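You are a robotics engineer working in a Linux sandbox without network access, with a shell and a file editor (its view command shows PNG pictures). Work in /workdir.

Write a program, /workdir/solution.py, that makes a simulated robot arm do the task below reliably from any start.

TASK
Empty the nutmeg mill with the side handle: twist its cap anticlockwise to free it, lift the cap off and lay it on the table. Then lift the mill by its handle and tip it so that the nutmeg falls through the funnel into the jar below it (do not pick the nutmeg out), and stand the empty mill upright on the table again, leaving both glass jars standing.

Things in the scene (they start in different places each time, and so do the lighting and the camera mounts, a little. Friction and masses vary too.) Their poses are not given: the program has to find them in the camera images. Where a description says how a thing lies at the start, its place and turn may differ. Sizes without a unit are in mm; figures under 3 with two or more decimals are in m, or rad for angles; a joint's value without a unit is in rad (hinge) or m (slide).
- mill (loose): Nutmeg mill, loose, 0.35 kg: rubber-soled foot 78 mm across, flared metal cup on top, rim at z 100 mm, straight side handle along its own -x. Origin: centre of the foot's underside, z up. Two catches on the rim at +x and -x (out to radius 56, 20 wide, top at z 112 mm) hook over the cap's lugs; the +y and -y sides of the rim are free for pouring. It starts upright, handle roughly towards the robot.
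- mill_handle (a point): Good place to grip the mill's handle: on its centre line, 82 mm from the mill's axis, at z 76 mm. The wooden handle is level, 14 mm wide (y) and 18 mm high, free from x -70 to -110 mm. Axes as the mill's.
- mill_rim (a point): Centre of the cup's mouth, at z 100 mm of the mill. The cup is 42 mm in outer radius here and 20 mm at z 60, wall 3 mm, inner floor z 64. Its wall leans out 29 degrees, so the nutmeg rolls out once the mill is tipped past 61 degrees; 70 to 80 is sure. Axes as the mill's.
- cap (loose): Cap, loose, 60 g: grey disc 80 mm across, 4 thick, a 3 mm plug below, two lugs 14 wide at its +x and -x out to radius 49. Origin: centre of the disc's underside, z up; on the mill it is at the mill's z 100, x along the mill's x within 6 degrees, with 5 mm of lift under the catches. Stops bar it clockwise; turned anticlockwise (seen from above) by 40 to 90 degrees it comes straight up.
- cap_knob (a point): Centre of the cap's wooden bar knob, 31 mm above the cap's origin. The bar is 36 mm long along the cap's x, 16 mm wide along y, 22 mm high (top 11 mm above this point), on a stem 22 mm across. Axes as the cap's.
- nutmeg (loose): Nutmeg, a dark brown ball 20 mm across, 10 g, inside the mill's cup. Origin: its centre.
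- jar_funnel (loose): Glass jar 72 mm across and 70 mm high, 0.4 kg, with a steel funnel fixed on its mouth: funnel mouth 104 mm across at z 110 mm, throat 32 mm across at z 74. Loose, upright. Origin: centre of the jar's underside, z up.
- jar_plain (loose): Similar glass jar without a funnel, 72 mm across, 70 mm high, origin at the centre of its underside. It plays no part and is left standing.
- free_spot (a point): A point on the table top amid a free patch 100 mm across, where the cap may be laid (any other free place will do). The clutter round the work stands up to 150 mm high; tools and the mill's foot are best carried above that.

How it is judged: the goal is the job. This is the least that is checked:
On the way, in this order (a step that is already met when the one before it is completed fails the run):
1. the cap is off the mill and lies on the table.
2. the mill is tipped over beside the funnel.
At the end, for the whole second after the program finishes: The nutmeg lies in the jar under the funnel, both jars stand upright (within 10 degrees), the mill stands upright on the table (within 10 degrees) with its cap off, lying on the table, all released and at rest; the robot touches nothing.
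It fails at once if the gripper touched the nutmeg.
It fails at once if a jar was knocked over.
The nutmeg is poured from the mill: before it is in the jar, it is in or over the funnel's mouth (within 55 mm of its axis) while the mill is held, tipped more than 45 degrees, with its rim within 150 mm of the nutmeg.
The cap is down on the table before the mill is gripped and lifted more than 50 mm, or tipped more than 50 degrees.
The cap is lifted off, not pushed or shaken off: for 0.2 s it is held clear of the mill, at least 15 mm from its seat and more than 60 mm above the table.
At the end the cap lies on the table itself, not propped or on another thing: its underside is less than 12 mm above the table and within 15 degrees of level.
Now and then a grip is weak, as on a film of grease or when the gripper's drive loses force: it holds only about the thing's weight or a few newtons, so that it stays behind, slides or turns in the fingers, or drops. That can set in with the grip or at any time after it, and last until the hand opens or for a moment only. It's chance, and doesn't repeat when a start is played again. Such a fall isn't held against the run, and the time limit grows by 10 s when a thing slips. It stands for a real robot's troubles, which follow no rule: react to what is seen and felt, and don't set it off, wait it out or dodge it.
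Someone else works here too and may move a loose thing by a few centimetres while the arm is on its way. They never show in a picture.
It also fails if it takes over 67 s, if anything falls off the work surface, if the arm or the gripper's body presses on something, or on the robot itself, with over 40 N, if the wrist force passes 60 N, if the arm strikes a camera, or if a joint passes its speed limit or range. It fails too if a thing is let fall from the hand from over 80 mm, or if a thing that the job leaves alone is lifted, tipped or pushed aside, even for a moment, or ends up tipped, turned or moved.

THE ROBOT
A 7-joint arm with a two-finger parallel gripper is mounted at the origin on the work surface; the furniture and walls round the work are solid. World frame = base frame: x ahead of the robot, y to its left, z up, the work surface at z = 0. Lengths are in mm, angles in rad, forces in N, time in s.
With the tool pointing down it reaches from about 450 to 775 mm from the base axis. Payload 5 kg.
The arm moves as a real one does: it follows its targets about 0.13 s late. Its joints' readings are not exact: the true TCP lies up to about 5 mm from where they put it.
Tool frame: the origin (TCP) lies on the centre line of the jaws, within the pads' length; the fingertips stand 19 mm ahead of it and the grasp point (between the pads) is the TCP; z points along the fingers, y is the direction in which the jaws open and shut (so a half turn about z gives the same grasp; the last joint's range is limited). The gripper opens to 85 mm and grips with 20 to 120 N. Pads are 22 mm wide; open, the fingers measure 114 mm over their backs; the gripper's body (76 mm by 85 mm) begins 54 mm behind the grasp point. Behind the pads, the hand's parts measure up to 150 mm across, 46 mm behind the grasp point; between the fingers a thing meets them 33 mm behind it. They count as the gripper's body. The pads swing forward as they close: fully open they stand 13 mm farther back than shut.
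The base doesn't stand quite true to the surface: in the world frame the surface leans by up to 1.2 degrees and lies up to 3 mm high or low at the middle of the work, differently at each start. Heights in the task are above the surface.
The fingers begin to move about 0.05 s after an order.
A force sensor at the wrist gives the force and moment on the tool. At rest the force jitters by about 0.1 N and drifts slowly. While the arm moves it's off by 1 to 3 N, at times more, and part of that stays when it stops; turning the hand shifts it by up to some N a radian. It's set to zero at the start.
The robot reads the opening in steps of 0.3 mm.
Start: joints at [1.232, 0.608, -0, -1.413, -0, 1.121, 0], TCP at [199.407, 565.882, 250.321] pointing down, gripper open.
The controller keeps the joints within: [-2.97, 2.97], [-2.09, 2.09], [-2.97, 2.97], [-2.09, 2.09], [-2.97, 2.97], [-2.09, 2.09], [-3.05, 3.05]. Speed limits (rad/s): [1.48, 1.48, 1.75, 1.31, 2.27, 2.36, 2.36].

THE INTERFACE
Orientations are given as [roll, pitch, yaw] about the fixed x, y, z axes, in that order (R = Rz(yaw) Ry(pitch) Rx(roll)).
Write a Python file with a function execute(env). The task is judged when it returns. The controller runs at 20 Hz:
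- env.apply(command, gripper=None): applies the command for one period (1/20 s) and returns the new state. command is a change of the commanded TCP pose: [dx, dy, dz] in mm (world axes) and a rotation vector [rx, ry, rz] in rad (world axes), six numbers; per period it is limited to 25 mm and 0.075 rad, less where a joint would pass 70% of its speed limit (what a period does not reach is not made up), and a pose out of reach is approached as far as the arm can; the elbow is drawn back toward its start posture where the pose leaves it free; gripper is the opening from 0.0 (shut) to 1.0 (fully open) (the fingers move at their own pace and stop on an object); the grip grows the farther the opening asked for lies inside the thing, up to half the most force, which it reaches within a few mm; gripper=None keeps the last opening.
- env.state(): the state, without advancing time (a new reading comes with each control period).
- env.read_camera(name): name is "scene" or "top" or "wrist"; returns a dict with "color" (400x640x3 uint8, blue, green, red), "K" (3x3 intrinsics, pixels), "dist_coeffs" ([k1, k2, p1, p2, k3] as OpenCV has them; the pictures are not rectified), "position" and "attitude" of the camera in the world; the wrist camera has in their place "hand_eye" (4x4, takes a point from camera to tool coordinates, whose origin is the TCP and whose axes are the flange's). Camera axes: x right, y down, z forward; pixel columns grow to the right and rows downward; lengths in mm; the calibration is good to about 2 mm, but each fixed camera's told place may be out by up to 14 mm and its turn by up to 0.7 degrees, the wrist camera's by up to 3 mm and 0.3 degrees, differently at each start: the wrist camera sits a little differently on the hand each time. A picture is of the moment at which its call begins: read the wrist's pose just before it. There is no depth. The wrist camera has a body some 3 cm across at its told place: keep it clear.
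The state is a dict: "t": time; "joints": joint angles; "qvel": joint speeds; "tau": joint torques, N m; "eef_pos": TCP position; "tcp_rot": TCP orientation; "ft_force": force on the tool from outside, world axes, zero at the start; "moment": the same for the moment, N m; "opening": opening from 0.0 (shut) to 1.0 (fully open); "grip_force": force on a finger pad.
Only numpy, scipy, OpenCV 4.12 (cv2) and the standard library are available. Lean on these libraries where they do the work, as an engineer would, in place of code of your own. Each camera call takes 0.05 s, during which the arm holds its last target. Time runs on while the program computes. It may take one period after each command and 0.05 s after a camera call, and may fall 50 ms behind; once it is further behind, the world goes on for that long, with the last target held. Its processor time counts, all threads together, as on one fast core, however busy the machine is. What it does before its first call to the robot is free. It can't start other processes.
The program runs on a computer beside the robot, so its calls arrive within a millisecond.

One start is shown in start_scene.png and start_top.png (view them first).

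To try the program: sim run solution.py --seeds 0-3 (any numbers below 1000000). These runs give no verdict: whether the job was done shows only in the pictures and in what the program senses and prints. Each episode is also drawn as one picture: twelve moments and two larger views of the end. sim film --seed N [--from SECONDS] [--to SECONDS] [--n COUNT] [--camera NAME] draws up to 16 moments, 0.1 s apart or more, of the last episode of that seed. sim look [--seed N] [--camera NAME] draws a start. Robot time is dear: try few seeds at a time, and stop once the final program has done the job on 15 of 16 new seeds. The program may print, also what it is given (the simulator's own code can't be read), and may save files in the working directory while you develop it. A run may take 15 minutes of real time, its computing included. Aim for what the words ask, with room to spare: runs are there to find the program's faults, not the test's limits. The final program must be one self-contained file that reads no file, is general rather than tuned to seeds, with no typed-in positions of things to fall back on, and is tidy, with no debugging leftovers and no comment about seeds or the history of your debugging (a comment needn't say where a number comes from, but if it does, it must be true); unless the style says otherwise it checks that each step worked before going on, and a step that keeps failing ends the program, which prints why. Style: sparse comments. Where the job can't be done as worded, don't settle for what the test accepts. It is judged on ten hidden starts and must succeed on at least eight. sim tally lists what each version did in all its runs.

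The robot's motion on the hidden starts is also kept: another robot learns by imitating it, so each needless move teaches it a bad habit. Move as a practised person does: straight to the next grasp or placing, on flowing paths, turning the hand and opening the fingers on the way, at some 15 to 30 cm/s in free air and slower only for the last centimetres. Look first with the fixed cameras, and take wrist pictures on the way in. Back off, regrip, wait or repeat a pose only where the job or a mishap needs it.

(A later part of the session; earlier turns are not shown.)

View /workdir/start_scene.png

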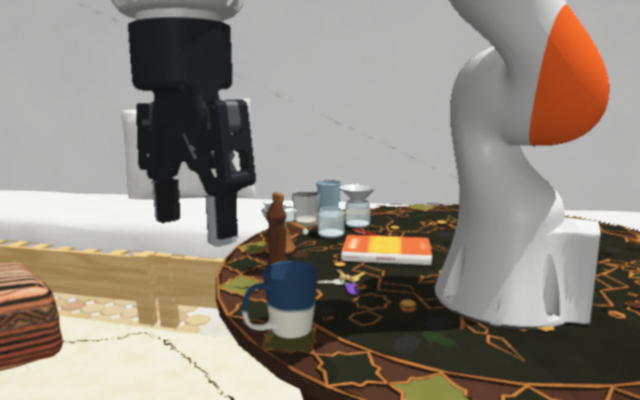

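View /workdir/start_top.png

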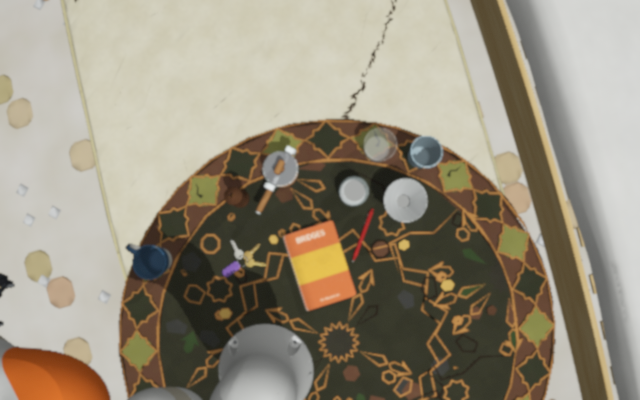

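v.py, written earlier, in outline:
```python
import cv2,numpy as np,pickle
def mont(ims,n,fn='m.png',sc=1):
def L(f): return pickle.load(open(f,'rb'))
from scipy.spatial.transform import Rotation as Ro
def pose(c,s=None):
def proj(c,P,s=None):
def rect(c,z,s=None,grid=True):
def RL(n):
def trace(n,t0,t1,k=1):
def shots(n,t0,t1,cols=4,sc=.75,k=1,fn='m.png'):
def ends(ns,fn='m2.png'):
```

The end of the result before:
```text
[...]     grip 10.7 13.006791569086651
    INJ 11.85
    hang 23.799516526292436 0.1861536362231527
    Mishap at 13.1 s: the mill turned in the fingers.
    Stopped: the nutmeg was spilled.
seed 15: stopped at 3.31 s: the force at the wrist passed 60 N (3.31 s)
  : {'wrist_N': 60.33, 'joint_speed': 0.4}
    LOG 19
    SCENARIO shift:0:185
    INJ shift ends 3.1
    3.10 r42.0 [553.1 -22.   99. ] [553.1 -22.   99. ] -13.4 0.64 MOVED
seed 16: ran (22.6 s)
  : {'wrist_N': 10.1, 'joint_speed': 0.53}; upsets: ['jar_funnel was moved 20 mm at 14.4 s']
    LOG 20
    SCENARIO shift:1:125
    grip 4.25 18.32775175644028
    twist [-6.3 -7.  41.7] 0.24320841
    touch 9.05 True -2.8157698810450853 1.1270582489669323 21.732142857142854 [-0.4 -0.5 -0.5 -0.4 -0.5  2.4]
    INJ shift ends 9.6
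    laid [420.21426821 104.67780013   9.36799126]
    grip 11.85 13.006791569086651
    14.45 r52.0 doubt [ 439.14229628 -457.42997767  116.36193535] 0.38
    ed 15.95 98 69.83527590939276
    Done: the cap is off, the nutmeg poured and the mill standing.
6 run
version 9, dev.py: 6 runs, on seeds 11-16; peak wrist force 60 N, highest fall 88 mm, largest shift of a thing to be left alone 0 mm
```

```bash
cd /workdir; python3 -c "
from v import *
print('12'); trace(15,12.6,14.3,2); trace(15,14.3,21,8);  trace(15,22.7,25.6,3); print('14'); trace(17,3.7,8.3,5); trace(17,11.8,12.5); trace(17,12.5,19,4); print('11');trace(18,17.8,23,3); trace(18,8.3,9.5,2)"; sim film --seed 12 --from 12.6 --to 21.6 --n 16;  sim film --seed 14 --from 11.7 --to 17.3 --n 16 --camera wrist; sim film --seed 11 --from 17.8 --to 20.8 --n 16
```

```text
12
12.60 [475.4 -40.   79.5] [-180.   -0.   -9.] F [-0.1  0.8  0.8] Mt [ -1.  96. -33.] o 13.9 g 4.9
12.70 [475.3 -40.   79.5] [-180.   -0.   -9.] F [ 0.4  0.6 -0.9] Mt [-51. 172. -42.] o 13.9 g 3.9
12.80 [475.2 -40.   80.2] [180.   0.  -9.] F [ 0.   0.4 -2.6] Mt [-68. 111. -30.] o 13.9 g 2.8
12.90 [475.2 -40.   82.4] [180.   0.  -9.] F [ 0.1  0.8 -2. ] Mt [-28. 154. -37.] o 13.9 g 1.3
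13.00 [475.2 -40.   86.9] [180.   0.  -9.] F [ 0.4  0.3 -3. ] Mt [-31. 155. -22.] o 13.9 g 1.0
13.10 [475.2 -39.9  95.1] [180.   0.  -9.] F [-0.   0.9 -2.7] Mt [-12. 143. -36.] o 13.9 g 0.9
13.20 [475.3 -40.  107.4] [180.   0.  -9.] F [ 0.2 -0.  -0.6] Mt [-16.  83. -16.] o 13.9 g 0.7
13.30 [475.4 -40.  117.6] [-180.   -0.   -9.] F [-0.8  0.8 -0.6] Mt [-18.   9. -33.] o 13.9 g 0.5
13.40 [475.4 -40.  123.1] [-180.   -0.   -9.] F [-0.3  0.7  0.6] Mt [-27.  14. -20.] o 13.9 g 0.0
13.50 [475.4 -40.  124.8] [-180.   -0.   -9.] F [-0.7  0.2  0.1] Mt [-16.  33. -23.] o 13.9 g 0.0
13.65 [475.3 -40.  125.3] [-180.   -0.   -9.] F [-0.9  0.3  0.2] Mt [-10.  23. -23.] o 13.9 g 0.0
13.75 [475.9 -40.1 125.4] [180.   0.  -9.] F [-0.7  0.5  0.1] Mt [-11.   1. -20.] o 1.2 g 0.0
13.85 [478.5 -40.5 125.8] [180.   0.  -9.] F [-1.   0.3  0.3] Mt [-33.  -7. -30.] o 0.0 g 0.0
13.95 [483.6 -41.3 126.7] [180.   0.  -9.] F [-4.2  0.8 -0.3] Mt [   4. -407.  -13.] o 0.0 g 0.7
14.05 [490.5 -42.5 127.8] [180.   0.  -9.] F [-0.9  0.6 -0.4] Mt [ -22. -171.  -32.] o 0.0 g 0.4
14.15 [498.1 -43.7 129.1] [180.   0.  -9.] F [-0.9  0.9 -1. ] Mt [ -15. -164.  -30.] o 0.0 g 0.4
14.25 [505.8 -45.  130.4] [180.   0.  -9.] F [-0.8  0.3 -1.2] Mt [ -30. -166.  -31.] o 0.0 g 0.4
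14.35 [513.6 -46.2 131.7] [180.   0.  -9.] F [-1.2 -0.1 -1. ] Mt [ -21. -172.  -21.] o 0.0 g 0.4
14.75 [544.8 -51.3 136.9] [180.   0.  -9.] F [-1.   0.8 -1. ] Mt [   4. -173.  -14.] o 0.0 g 0.4
15.15 [576.  -56.4 142.1] [180.  -0.  -9.] F [-1.2  0.9 -0.2] Mt [-33.  37. -48.] o 0.0 g 0.0
15.55 [601.8 -60.6 146.8] [180.  -0.  -9.] F [0.4 0.2 0.4] Mt [ -5. 107. -37.] o 0.0 g 0.0
15.95 [582.4 -57.4 146.6] [180.  -0.  -9.] F [-0.8  0.   0.6] Mt [-14.  46. -25.] o 0.0 g 0.0
16.35 [559.1 -53.6 142.1] [180.  -0.  -9.] F [-0.   0.4  0.4] Mt [ -4.  22. -10.] o 0.0 g 0.0
16.75 [539.4 -50.4 135.1] [180.  -0.  -9.] F [-0.3  0.7  0.2] Mt [-20.  15. -13.] o 0.0 g 0.0
17.15 [522.9 -47.7 126.6] [180.  -0.  -9.] F [-0.7 -0.2 -0.5] Mt [-21.   9. -16.] o 0.0 g 0.0
17.55 [510.5 -45.7 117.6] [180.  -0.  -9.] F [ 0.2  0.4 -0.1] Mt [-18.  -1. -12.] o 0.0 g 0.0
17.95 [499.3 -43.9 108.5] [-180.    0.   -9.] F [-0.3  0.6  0.7] Mt [-25.  27. -37.] o 0.0 g 0.0
18.35 [491.2 -42.6 100.1] [180.   0.  -9.] F [-2.3  0.6  3.6] Mt [ -19. -419.   -1.] o -0.0 g 1.8
18.75 [484.9 -41.6  92.1] [180.   0.  -9.] F [-2.2  1.   3.1] Mt [ -19. -383.   -0.] o -0.0 g 1.5
19.15 [478.8 -40.6  84.2] [180.  -0.  -9.] F [-0.   0.9  0.8] Mt [-33. 107. -23.] o 0.0 g 0.2
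19.55 [476.1 -40.1  80.7] [-180.   -0.   -9.] F [0.  0.5 0.9] Mt [-14.  73. -33.] o 20.7 g 0.2
19.95 [476.  -40.1 102.4] [180.   0.  -9.] F [-0.4  0.4 -0.6] Mt [-38.  46. -48.] o 34.0 g 0.0
20.40 [476.1 -40.1 148.6] [-180.   -0.   -9.] F [-0.3  0.4  0.5] Mt [-13.  21. -19.] o 34.0 g 0.0
20.80 [476.1 -40.1 189.9] [180.   0.  -9.] F [ 0.  -0.1 -1.3] Mt [-25.  33. -24.] o 34.0 g 0.0
22.80 [539.4 -68.2  80. ] [-180.    0.    8.] F [-0.8  0.2  0.1] Mt [-13.  38. -31.] o 28.1 g 0.0
22.95 [539.5 -68.2  79.9] [180.  -0.   8.] F [-1.4  0.8  3.4] Mt [-56.   5. -47.] o 13.0 g 59.9
23.10 [539.6 -68.2  80. ] [180.  -0.   8.] F [-1.1  0.7  2.5] Mt [-66.  63. -53.] o 13.0 g 59.8
23.25 [539.5 -68.2  80.6] [-180.    0.    8.] F [-0.2  0.4 -3. ] Mt [-101.  -65.  -23.] o 13.0 g 58.9
23.40 [539.2 -68.1  84.6] [-180.    0.    8.] F [-0.8  0.4 -4.9] Mt [ -32. -278.  -16.] o 13.0 g 58.8
23.55 [539.2 -68.1  95.4] [-180.    0.    8.] F [-0.1  0.8 -6.2] Mt [ -46. -302.  -22.] o 13.0 g 58.7
23.70 [539.3 -68.2 117.9] [-180.    0.    8.] F [-0.2 -0.5 -5. ] Mt [ -27. -295.  -21.] o 13.0 g 58.7
23.90 [539.8 -68.2 159.6] [180.  -0.   8.] F [ 0.7  0.5 -2.9] Mt [ -46. -209.  -21.] o 13.0 g 58.8
24.05 [539.5 -68.2 187.6] [-180.    0.    8.] F [ 0.2  0.9 -4.3] Mt [ -46. -270.  -18.] o 13.0 g 58.7
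24.25 [537.9 -69.7 224.7] [-180.    0.    8.] F [ 0.5  2.  -5.1] Mt [  78. -195.  -33.] o 13.0 g 58.8
24.40 [525.6 -81.7 244.3] [-180.   -0.    7.] F [ 2.2  3.2 -2.5] Mt [204.   9. -52.] o 13.0 g 58.8
24.55 [ 498.9 -107.7  251.1] [-179.    0.    5.] F [-2.2 -0.6 -4.1] Mt [-234. -445.    2.] o 13.0 g 58.8
24.70 [ 483.7 -122.   259.6] [-179.    0.    4.] F [-1.6 -1.2 -5.2] Mt [-187. -428.    9.] o 13.0 g 58.8
24.85 [ 481.1 -124.3  281.1] [-179.    0.    4.] F [-2.1  0.6 -4.6] Mt [-139. -369.    3.] o 13.0 g 58.8
25.00 [ 487.5 -118.5  304.9] [-179.    0.    4.] F [-2.  -1.2 -2.5] Mt [-200. -412.   22.] o 13.0 g 58.8
25.15 [507.3 -99.7 315. ] [-179.    0.    6.] F [-0.2  0.3 -3.5] Mt [ -79. -285.   -3.] o 13.0 g 58.8
25.30 [528.6 -78.7 316.5] [-180.    0.    7.] F [ 1.5  1.4 -3.7] Mt [  92. -109.  -50.] o 13.0 g 58.8
25.50 [538.5 -68.9 316.5] [-180.    0.    8.] F [-0.4  0.8 -3.4] Mt [   0. -247.  -18.] o 13.0 g 58.8
14
3.80 [509.8  11.6 136.3] [-180.   -0.    5.] F [-2.8  0.3 11.2] Mt [  38. -504.   16.] o 18.6 g 58.3
4.05 [509.8  11.5 136.5] [-180.   -0.    5.] F [-0.5 -0.1  1.9] Mt [-44. -71.  10.] o 18.3 g 58.6
4.30 [509.7  11.6 138.1] [-180.    0.    9.] F [ 0.1  0.2 -0.7] Mt [-2.  4.  6.] o 18.3 g 58.7
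4.55 [509.7  11.6 138.5] [-180.    0.   20.] F [ 0.1  0.7 -0.9] Mt [-19.  -0.  12.] o 18.3 g 58.7
4.80 [509.7  11.5 138.5] [-180.    0.   33.] F [-0.6  0.9 -0.9] Mt [-16.   3.   6.] o 18.3 g 58.7
5.05 [509.7  11.5 138.5] [-180.    0.   46.] F [-0.  -0.1 -1.4] Mt [-10.   3.   7.] o 18.3 g 58.7
5.35 [509.7  11.5 138.6] [-180.    0.   61.] F [ 0.3 -0.5 -1.1] Mt [-20.  10.  -0.] o 18.3 g 58.7
5.60 [509.6  11.6 144. ] [-180.    0.   67.] F [ 0.4  0.  -2.4] Mt [-33.   2.   9.] o 21.3 g 5.6
5.85 [504.9  20.3 165.1] [180.   0.  65.] F [ 0.5 -1.9 -0.1] Mt [-106.  -73.   -4.] o 14.5 g 62.3
6.10 [481.4  63.3 171.8] [180.   0.  54.] F [ 0.2  0.9 -1.1] Mt [-32.   1.  -6.] o 14.5 g 62.3
6.35 [453.4 113.9 170.7] [180.  -0.  42.] F [-2.5  1.5  0.6] Mt [56. 12.  0.] o 14.5 g 62.3
6.60 [439.3 139.4 142.5] [-180.   -0.   36.] F [-1.2  0.8  1.9] Mt [39.  0.  9.] o 14.5 g 62.3
6.90 [438.  141.   89.1] [-180.    0.   35.] F [-0.5  0.2 -2.5] Mt [-20.  -1.  -7.] o 14.5 g 62.4
7.15 [438.  141.   65.1] [-180.    0.   35.] F [ 0.6 -0.1 -1. ] Mt [-7.  1. -2.] o 14.5 g 62.4
7.40 [437.9 141.   54.8] [-180.    0.   35.] F [-0.1  0.1 -0.1] Mt [-0.  1. -8.] o 16.8 g 0.0
7.65 [438.  141.   50.9] [180.  -0.  35.] F [-0.4  0.3 -0.5] Mt [-9.  4. -8.] o 16.8 g 0.0
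7.90 [438.  141.   47.4] [180.   0.  35.] F [-0.1  0.1  0.3] Mt [11.  7.  8.] o 16.8 g 0.0
8.15 [438.2 141.2  45.2] [-180.   -0.   35.] F [-2.6  3.8 14.5] Mt [690. -39.   6.] o 22.5 g 7.3
11.80 [426.9   3.4 192.4] [-180.    0.    5.] F [ 0.3  0.6 -5.5] Mt [  12. -297.   -5.] o 13.0 g 59.7
11.90 [427.    2.6 211.8] [-180.   -0.    5.] F [ 0.6  2.  -4.5] Mt [  80. -211.  -13.] o 13.0 g 59.8
11.95 [426.6   1.2 220. ] [-180.    0.    5.] F [ 1.8  2.3 -2.2] Mt [-14. 235.  34.] o 13.9 g 3.1
12.00 [426.1  -2.2 228.3] [-180.   -0.    5.] F [ 2.7  3.  -0.9] Mt [259. 492. -37.] o 13.9 g 3.5
12.05 [424.6  -7.8 234.9] [-180.    0.    6.] F [-5.1  3.1 -5.7] Mt [  288. -1476.   -42.] o 13.0 g 59.5
12.10 [423.3 -15.8 239.8] [-179.    0.    6.] F [-0.4  4.6 -3.4] Mt [ 294. -391.  -32.] o 13.0 g 59.7
12.20 [419.2 -37.1 245. ] [-179.    0.    6.] F [ 0.2  0.3 -4.2] Mt [ -86. -214.   12.] o 13.0 g 59.8
12.25 [417.2 -46.7 246.5] [-178.    0.    6.] F [-0.6  1.7 -4.4] Mt [ -78. -223.    4.] o 13.0 g 59.8
12.30 [415.2 -56.6 248.3] [-178.    0.    7.] F [ 0.3 -1.8 -4.4] Mt [-303. -296.   30.] o 13.0 g 59.8
12.35 [413.6 -64.5 250.6] [-178.    0.    7.] F [-0.5 -2.  -5.2] Mt [-366. -325.   28.] o 13.0 g 59.8
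12.40 [412.4 -69.9 253.9] [-177.    0.    7.] F [-0.9 -2.3 -6.4] Mt [-318. -310.   42.] o 13.0 g 59.8
12.45 [411.7 -73.1 258.8] [-177.    0.    7.] F [-0.3 -1.4 -6.3] Mt [-271. -301.   44.] o 13.0 g 59.8
12.50 [411.4 -74.7 265.3] [-177.    0.    7.] F [ 0.1 -1.4 -6.4] Mt [-235. -283.   35.] o 13.0 g 59.8
12.55 [411.4 -75.2 273.3] [-177.    0.    7.] F [ 0.4 -1.1 -6.2] Mt [-229. -281.   40.] o 13.0 g 59.8
12.75 [414.1 -62.7 303.5] [-178.    0.    7.] F [ 0.4 -1.8 -2.7] Mt [-312. -292.   26.] o 13.0 g 59.9
12.95 [421.9 -22.8 311.5] [-179.    0.    6.] F [-0.1  1.8 -2.9] Mt [  85. -190.  -11.] o 13.0 g 59.8
13.20 [426.5   2.  312. ] [-180.    0.    5.] F [ 0.   1.3 -4.1] Mt [  46. -222.   -8.] o 13.0 g 59.8
13.40 [427.9   3.4 307.5] [-180.    0.    5.] F [-1.  -0.2 -2.7] Mt [ -17. -252.  -12.] o 13.0 g 59.8
13.60 [434.8   4.  280. ] [-180.   -0.    5.] F [ 0.5 -0.3 -2.9] Mt [ -21. -239.    1.] o 13.0 g 59.8
13.80 [444.8   5.  238.6] [-180.    0.    5.] F [ 0.2 -0.3 -4.4] Mt [ -16. -230.  -13.] o 13.0 g 59.8
14.00 [455.2   5.9 196. ] [-180.    0.    5.] F [ 0.5  0.4 -4.4] Mt [  -7. -239.    8.] o 13.0 g 59.8
14.20 [464.1   6.7 156.7] [-180.    0.    5.] F [ 0.7 -0.  -6.2] Mt [ -15. -198.    0.] o 13.0 g 59.8
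14.40 [467.3   7.  133.4] [-180.    0.    5.] F [ 0.5  0.3 -5.3] Mt [ -27. -223.   18.] o 13.0 g 59.8
14.60 [466.6   7.  121. ] [-180.    0.    5.] F [ 0.   0.2 -4.9] Mt [ -22. -213.    5.] o 13.0 g 59.8
14.80 [462.3   6.5 114.5] [180.  -0.   5.] F [-3.8 -0.  12.5] Mt [ -4. 305. -20.] o 13.0 g 62.0
15.00 [456.5   6.  109.4] [180.  -0.   5.] F [-1.2  0.   7.8] Mt [ 44. 677. -13.] o 13.0 g 61.1
15.20 [451.1   5.5 104.4] [180.  -0.   5.] F [1.7 0.7 5.6] Mt [  36. 1461.  -35.] o 13.0 g 60.7
15.40 [446.3   5.1  99.5] [180.  -0.   5.] F [1.3 0.3 4.8] Mt [ -25. 1176.   -4.] o 13.0 g 60.5
15.60 [441.9   4.7  94.7] [180.  -0.   5.] F [2.1 0.4 5.4] Mt [  29. 1393.  -27.] o 13.0 g 60.4
15.80 [438.    4.3  90.1] [180.  -0.   5.] F [1.7 1.1 4.2] Mt [  21. 1218.  -19.] o 13.0 g 60.2
16.00 [434.5   4.   85.7] [180.  -0.   5.] F [1.2 0.9 5. ] Mt [  20. 1386.  -36.] o 13.0 g 60.3
16.20 [431.5   3.7  81.4] [180.  -0.   5.] F [1.8 0.5 4.5] Mt [ -57. 1003.   -5.] o 13.0 g 60.3
16.40 [429.    3.5  77.8] [180.  -0.   5.] F [1.9 0.4 4.3] Mt [ -21. 1287.  -67.] o 13.0 g 60.4
16.60 [427.7   3.4  76.5] [-180.   -0.    5.] F [-0.1  0.3 -0.1] Mt [ -5. -11.   2.] o 26.3 g 0.0
16.80 [427.6   3.4  77.2] [180.   0.   5.] F [-0.4  0.5 -0.8] Mt [ -8.  19. -11.] o 34.0 g 0.0
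17.00 [427.5   3.4  91.3] [-180.    0.    5.] F [-0.4  0.1 -1.3] Mt [-24.   5.   3.] o 34.0 g 0.0
17.20 [427.8   3.4 121.4] [-180.   -0.    5.] F [0.  0.1 0.6] Mt [-7.  4.  2.] o 34.0 g 0.0
17.40 [427.8   3.4 141.6] [180.  -0.   5.] F [0.3 0.7 1.1] Mt [-10.  -4.   4.] o 34.0 g 0.0
11
17.85 [465.2 -98.1 246. ] [-160.    0.  -24.] F [-0.9 -0.5 -2.3] Mt [-655. -195.   93.] o 13.0 g 60.2
18.00 [458.5 -83.4 244.6] [-166.    0.  -24.] F [-0.  -1.3 -1.7] Mt [-425.   92.   54.] o 13.9 g 4.0
18.20 [450.6 -65.6 242.8] [-175.    0.  -25.] F [-0.5 -0.  -1.2] Mt [-124.   31.   -1.] o 13.9 g 0.6
18.35 [447.6 -57.3 237.7] [-179.   -0.  -25.] F [-0.2  1.6  1.7] Mt [ 24. -36.   6.] o 13.9 g 0.0
18.50 [448.7 -56.2 218.7] [-180.   -0.  -25.] F [0.1 0.7 0.9] Mt [  7.  -3. -16.] o 13.9 g 0.0
18.65 [451.8 -57.5 188.6] [-180.   -0.  -25.] F [-0.7  0.4  0.7] Mt [-9.  8. -6.] o 0.0 g 0.0
18.80 [455.1 -59.1 156.3] [-180.   -0.  -25.] F [-0.3 -0.  -0.3] Mt [-19.  15.   2.] o 0.0 g 0.0
18.95 [457.7 -60.4 127.8] [-180.   -0.  -25.] F [-0.6 -0.  -0.5] Mt [-14.  23.   5.] o 0.0 g 0.0
19.10 [458.7 -60.9 109.7] [-180.   -0.  -25.] F [-0.3  0.4 -0.4] Mt [-9. 17. -4.] o 0.0 g 0.0
19.25 [458.9 -61.   99.1] [-180.   -0.  -25.] F [-0.5  0.4  0.1] Mt [-14.  17.  -5.] o 0.0 g 0.0
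19.40 [458.1 -60.6  92.4] [-180.   -0.  -25.] F [-0.4  0.4 -0.1] Mt [ 2. 27. -7.] o 0.0 g 0.0
19.55 [456.1 -59.7  88.1] [-180.   -0.  -25.] F [-0.6 -0.1  0.4] Mt [ 8. 18. -2.] o 0.0 g 0.0
19.70 [453.7 -58.5  84.5] [-180.   -0.  -25.] F [-0.  -0.1  0.1] Mt [4. 0. 6.] o 0.0 g 0.0
19.85 [451.3 -57.4  81.1] [-180.   -0.  -25.] F [-0.2 -0.2 -0.1] Mt [-8. 11. -4.] o 0.0 g 0.0
20.00 [449.2 -56.4  77.8] [-180.   -0.  -25.] F [-0.3  0.4  0. ] Mt [-8.  7. -2.] o 0.0 g 0.0
20.15 [447.5 -55.6  75. ] [-180.   -0.  -25.] F [-0.2  0.3 -0.1] Mt [-4. -6.  0.] o 0.0 g 0.0
20.30 [446.7 -55.2  73.6] [-180.   -0.  -25.] F [-0.3  0.6 -0.2] Mt [-4.  5.  0.] o 0.0 g 0.0
20.45 [446.5 -55.1  73.3] [-180.   -0.  -25.] F [-0.3  0.2 -0.2] Mt [-12.  -1.  -4.] o 20.7 g 0.0
20.60 [446.5 -55.1  74.2] [-180.   -0.  -25.] F [-0.4  0.1 -0.7] Mt [-4.  7. -6.] o 34.0 g 0.0
20.75 [446.4 -55.1  82.6] [-180.   -0.  -25.] F [-0.6  0.1 -1.7] Mt [-13.   3.  -2.] o 34.0 g 0.0
20.90 [446.6 -55.1 102.7] [-180.   -0.  -25.] F [-0.9 -0.5 -0.3] Mt [ 3. 11. -5.] o 34.0 g 0.0
21.05 [446.7 -55.1 125.3] [-180.   -0.  -25.] F [-0.9  0.3  1.3] Mt [ -6.   6. -10.] o 34.0 g 0.0
21.20 [446.7 -55.2 138.6] [-180.   -0.  -25.] F [0.5 0.5 1.4] Mt [-13.   4.  -3.] o 34.0 g 0.0
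21.40 [446.5 -55.1 142.6] [-180.   -0.  -25.] F [-0.3 -0.1 -0.7] Mt [ 2.  7. -6.] o 34.0 g 0.0
21.55 [446.4 -55.1 153.1] [-180.   -0.  -25.] F [-0.7  0.1 -2.1] Mt [-6.  5.  7.] o 34.0 g 0.0
21.70 [446.7 -55.1 182.5] [-180.   -0.  -25.] F [-0.6  0.9 -0.9] Mt [-10.  16.  -8.] o 34.0 g 0.0
21.85 [446.9 -55.2 220.3] [-180.   -0.  -25.] F [-1.  -0.8  1.8] Mt [-8. 16. -5.] o 34.0 g 0.0
22.00 [446.7 -55.1 248.7] [-180.   -0.  -25.] F [-1.2  0.6  2.4] Mt [-9. 25. -2.] o 34.0 g 0.0
22.20 [446.  -54.8 259.2] [-180.   -0.  -25.] F [-0.2  0.2  0.9] Mt [-11.   1. -10.] o 34.0 g 0.0
8.35 [420.  132.   57.7] [180.   0.   4.] F [-0.3 -0.2 -1.3] Mt [-13.  -4.  -2.] o 18.0 g 58.7
8.45 [420.  132.   52.3] [180.   0.   4.] F [-0.8  0.  -0.9] Mt [ 3. 15.  0.] o 18.9 g 40.6
8.55 [419.9 132.   49. ] [180.   0.   4.] F [-0.4 -0.1 -0.7] Mt [-11.  12.  -2.] o 20.4 g 18.3
8.65 [420.  132.   47.1] [180.   0.   4.] F [-0.3  0.2 -0.5] Mt [-3.  1.  7.] o 21.6 g 1.2
8.75 [420.  132.   45.6] [180.   0.   4.] F [-0.7  0.1 -0.5] Mt [ 0. 10.  6.] o 21.9 g 1.0
8.85 [420.  132.   44.2] [180.   0.   4.] F [-0.4 -0.1 -0.1] Mt [-8. 12. -4.] o 21.9 g 1.0
8.95 [420.  132.   42.8] [180.   0.   4.] F [-0.4 -0.2 -0.1] Mt [0. 5. 4.] o 21.9 g 1.0
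9.05 [420.  132.   41.3] [180.   0.   4.] F [-0.5 -0.1 -0. ] Mt [1. 8. 8.] o 21.9 g 1.0
9.15 [420.  132.   39.9] [180.   0.   4.] F [-0.2 -0.4 -0.1] Mt [ 2. 21. -7.] o 21.9 g 1.0
9.25 [420.  132.   38.5] [180.   0.   4.] F [-0.4 -0.3 -0.2] Mt [ 7.  7. -4.] o 21.9 g 1.0
9.35 [420.  132.   37.1] [180.  -0.   4.] F [-0.1  0.3 -0.3] Mt [-4.  5.  4.] o 21.9 g 1.0
9.45 [420.  132.   35.8] [-180.   -0.    4.] F [-0.5  0.6  2.8] Mt [ 23. -13.  -5.] o 21.9 g 1.1
picture: /workdir/pics/part_3_12.png
picture: /workdir/pics/part_4_14.png
picture: /workdir/pics/part_5_11.png
```

View /workdir/pics/part_3_12.png

View /workdir/pics/part_4_14.png

View /workdir/pics/part_5_11.png

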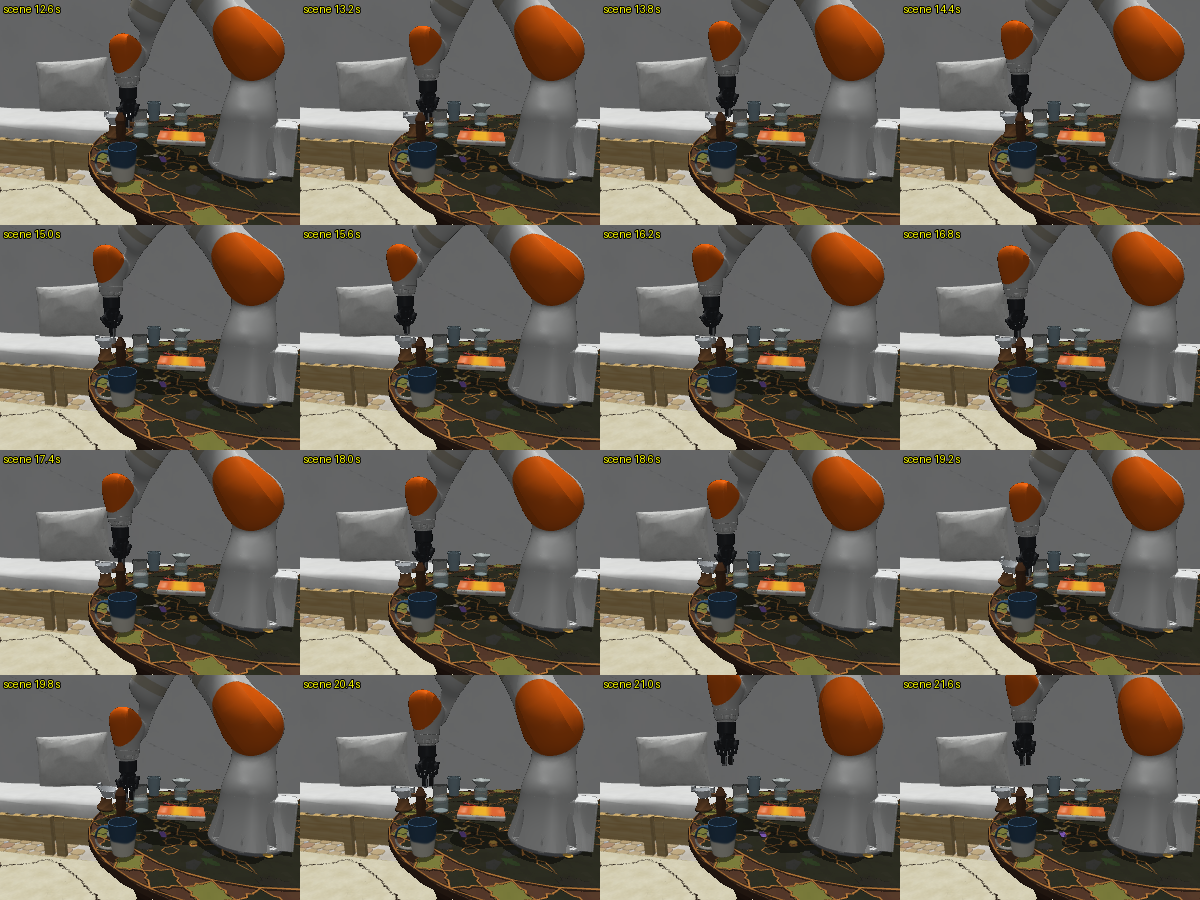

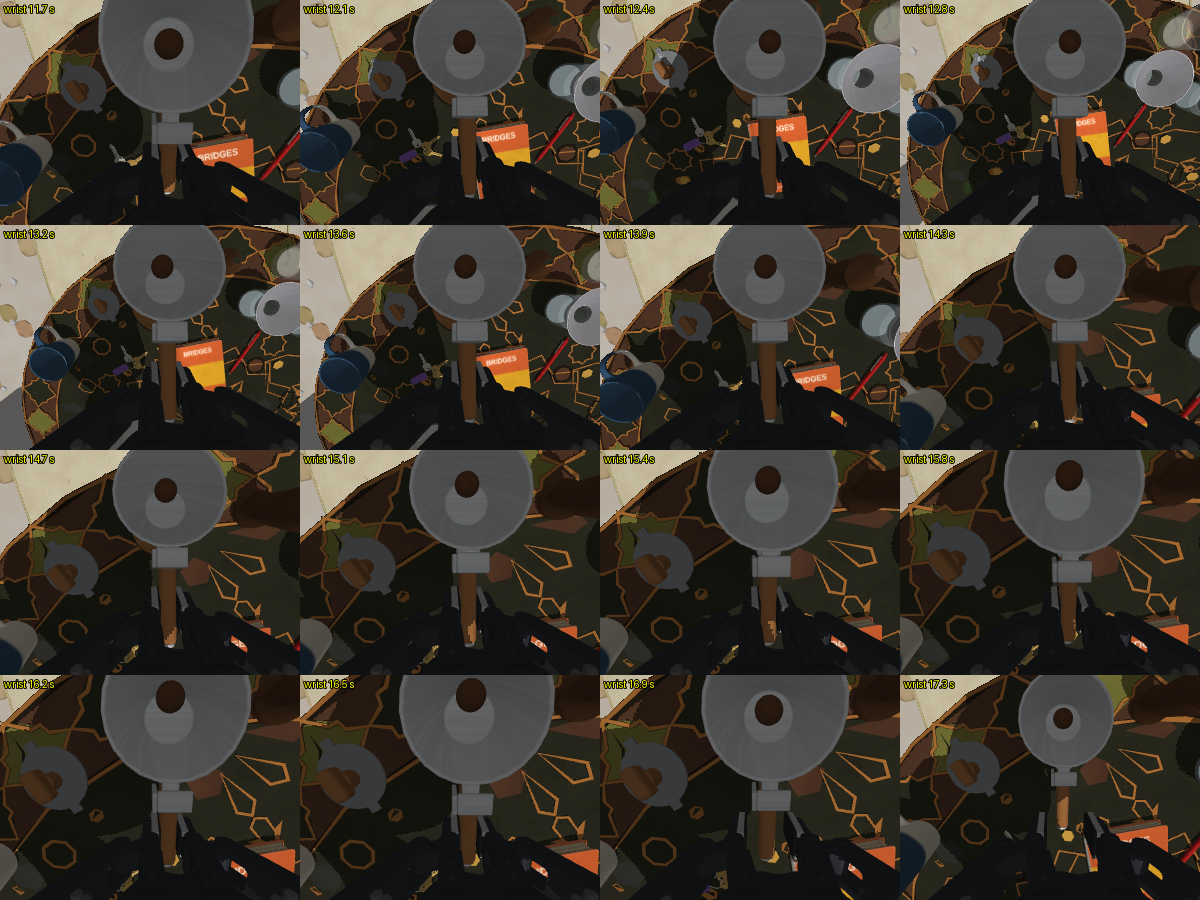

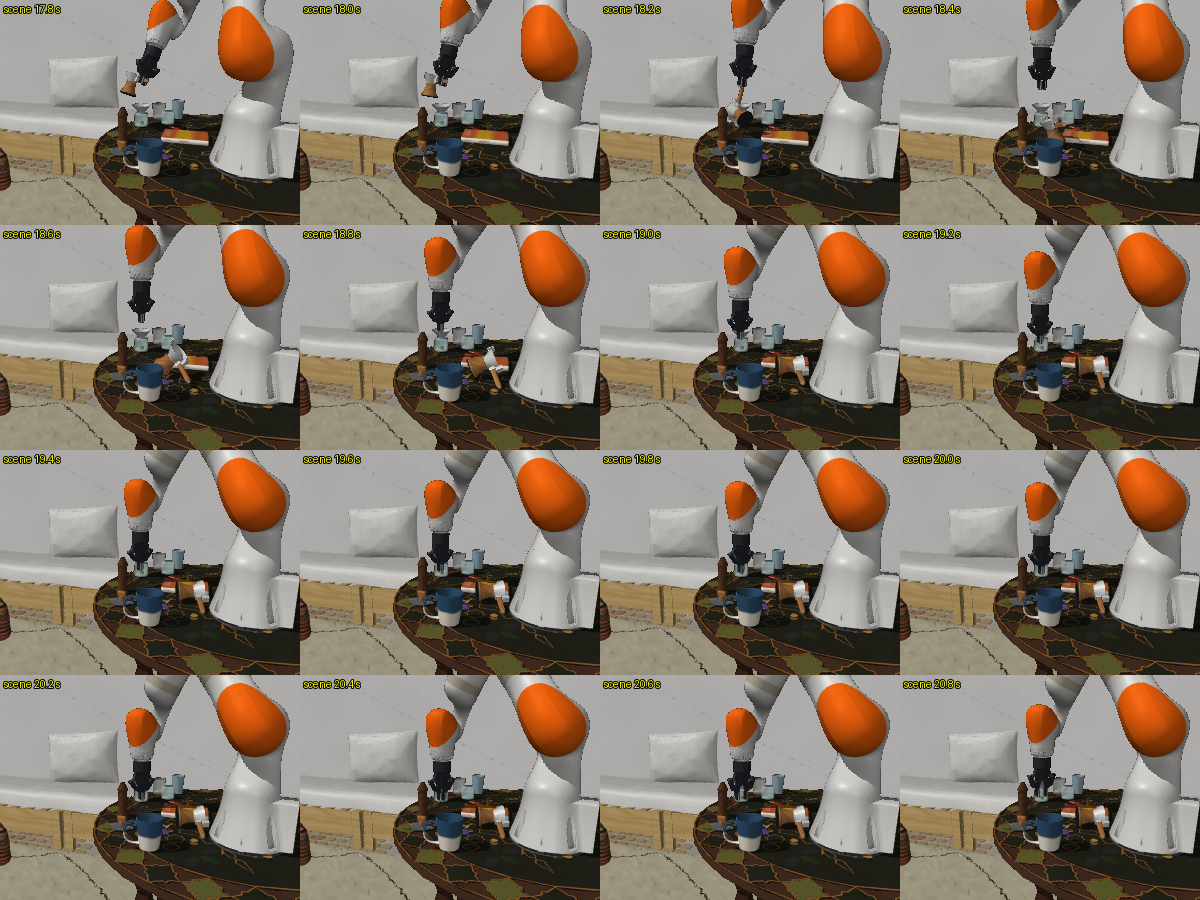

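```bash
cd /workdir; awk '/^seed 16/,0' out.txt | grep r52;  awk '/^seed 14/,/^seed 15/' out.txt | grep -e sag -e ' 17\.'; cat > t8.py <<'E'
from v import *
import types,sys
S=types.ModuleType('S'); exec(open('part1.py').read()+open('part2.py').read(),S.__dict__)
np.set_printoptions(precision=2,suppress=True,linewidth=200)
st,sh=RL(17); nm,s,r=sh[-3]; V=S.View(r,s); c=S.fit_ring(V,np.array([510,11,100.]),42,20); print(c)
P=c+S.CUP_INSIDE[None]; print(V.sample(P[:,:18],V.cool,V.red,V.light)); o=[V.bgr]
for n in (9,10,11,12,13,14,16,20):
    st,sh=RL(n); J=S.Job.__new__(S.Job); J.hold=(-84,0) if n!=9 else (-89,.105); l=''
    for nm,s,r in sh:
        if nm!='wrist' or s['t']<11 or s['opening']>.2: continue
        V=S.View(r,s); rim,ax=J.held_mill(V); b,seen=S.wood(V,rim+S.CUP_INSIDE[None]@ax.T)
        l+=' %.0f:%.1f'%(np.degrees(np.arccos(-V.hand[2,2])),(b*seen).sum())
        if n==20 and 14<s['t']<16: o.append(V.bgr)
    print(n,l)
mont(o,3)
E
python3 t8.py
```

View /workdir/m.png

```text
    DBG 13.85 r52.0 [ 419.9 -453.1  118.4] [ 419.9 -453.1  118.4] 0.0 0.67 
    DBG 14.15 r52.0 [ 419.8 -453.6  117.5] [ 419.8 -453.5  117.7] 0.0 0.71 
    DBG 14.45 r52.0 doubt [ 439.14229628 -457.42997767  116.36193535] 0.38
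    DBG 14.70 r52.0 miss None 0.34
    DBG 14.95 r52.0 miss None 0.29
    DBG 15.20 r52.0 miss None 0.25
    DBG 15.45 r52.0 miss None 0.21
    DBG 15.70 r52.0 miss None 0.21
    DBG sag [0.0, np.float64(10.261495447755408)]
    DBG 17.40 r42.0 [513.9  10.   99.1] [511.5  10.7  99.1] 5.3 0.79 
[513.85  10.06  99.14]
[array([[-0.21, -0.23, -0.18, -0.17, -0.15, -0.21, -0.23, -0.24, -0.23, -0.02,  0.04,  0.04,  0.04,  0.04,  0.04,  0.03, -0.06, -0.22]], dtype=float32), array([[ 0.2 ,  0.2 ,  0.19,  0.18,  0.17,  0.21,  0.2 ,  0.21,  0.2 ,  0.04, -0.01, -0.02, -0.02, -0.01, -0.01, -0.02,  0.08,  0.19]], dtype=float32), array([[4.41, 4.39, 4.33, 4.28, 4.33, 4.38, 4.4 , 4.41, 4.36, 4.7 , 4.96, 4.98, 4.96, 4.97, 4.97, 4.96, 4.55, 4.38]], dtype=float32), array([[1., 1., 1., 1., 1., 1., 1., 1., 1., 1., 1., 1., 1., 1., 1., 1., 1., 1.]], dtype=float32)]
9  6:6.1 6:6.6 7:6.7 16:3.7 29:4.1 42:4.1 52:4.5 60:4.4 67:4.3 73:0.0 13:0.0
10  0:10.0 0:10.6 0:7.0 2:8.0 6:8.1 16:6.0 29:6.0 41:7.0 51:7.0 59:7.0 66:7.0 73:0.0 7:0.0
11  0:10.5 0:10.8 3:10.7 15:8.3 27:8.4 40:9.0 50:9.0 58:8.0 65:7.0 72:2.0 12:0.0
12  0:11.0 0:10.8 3:9.2 15:7.0 29:9.0 41:8.0 51:8.0 59:8.0 66:5.4 73:0.0 12:0.0
13  0:2.5 0:2.5 2:3.0 3:3.1 7:2.7 19:1.5 32:1.8 44:2.8 53:3.3 61:3.5 67:2.7 74:0.0 8:0.0
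14  0:11.0 0:11.0 1:6.6 10:8.3 23:8.0 36:8.0 47:8.0 56:8.0 63:8.0 70:3.6 77:0.0 10:0.0
16  0:4.1 0:4.4 0:3.6 1:2.1 2:3.2 3:4.2 4:3.7 12:3.9 26:4.4 37:5.1 46:5.5 52:5.3 58:4.8 65:3.7 71:4.0 77:0.0 6:0.0
20  0:2.5 0:2.5 0:2.7 2:3.7 4:2.2 13:1.6 25:1.8 35:2.3 44:2.9 52:3.4 58:3.9 64:3.7 70:2.4 7:0.0
```

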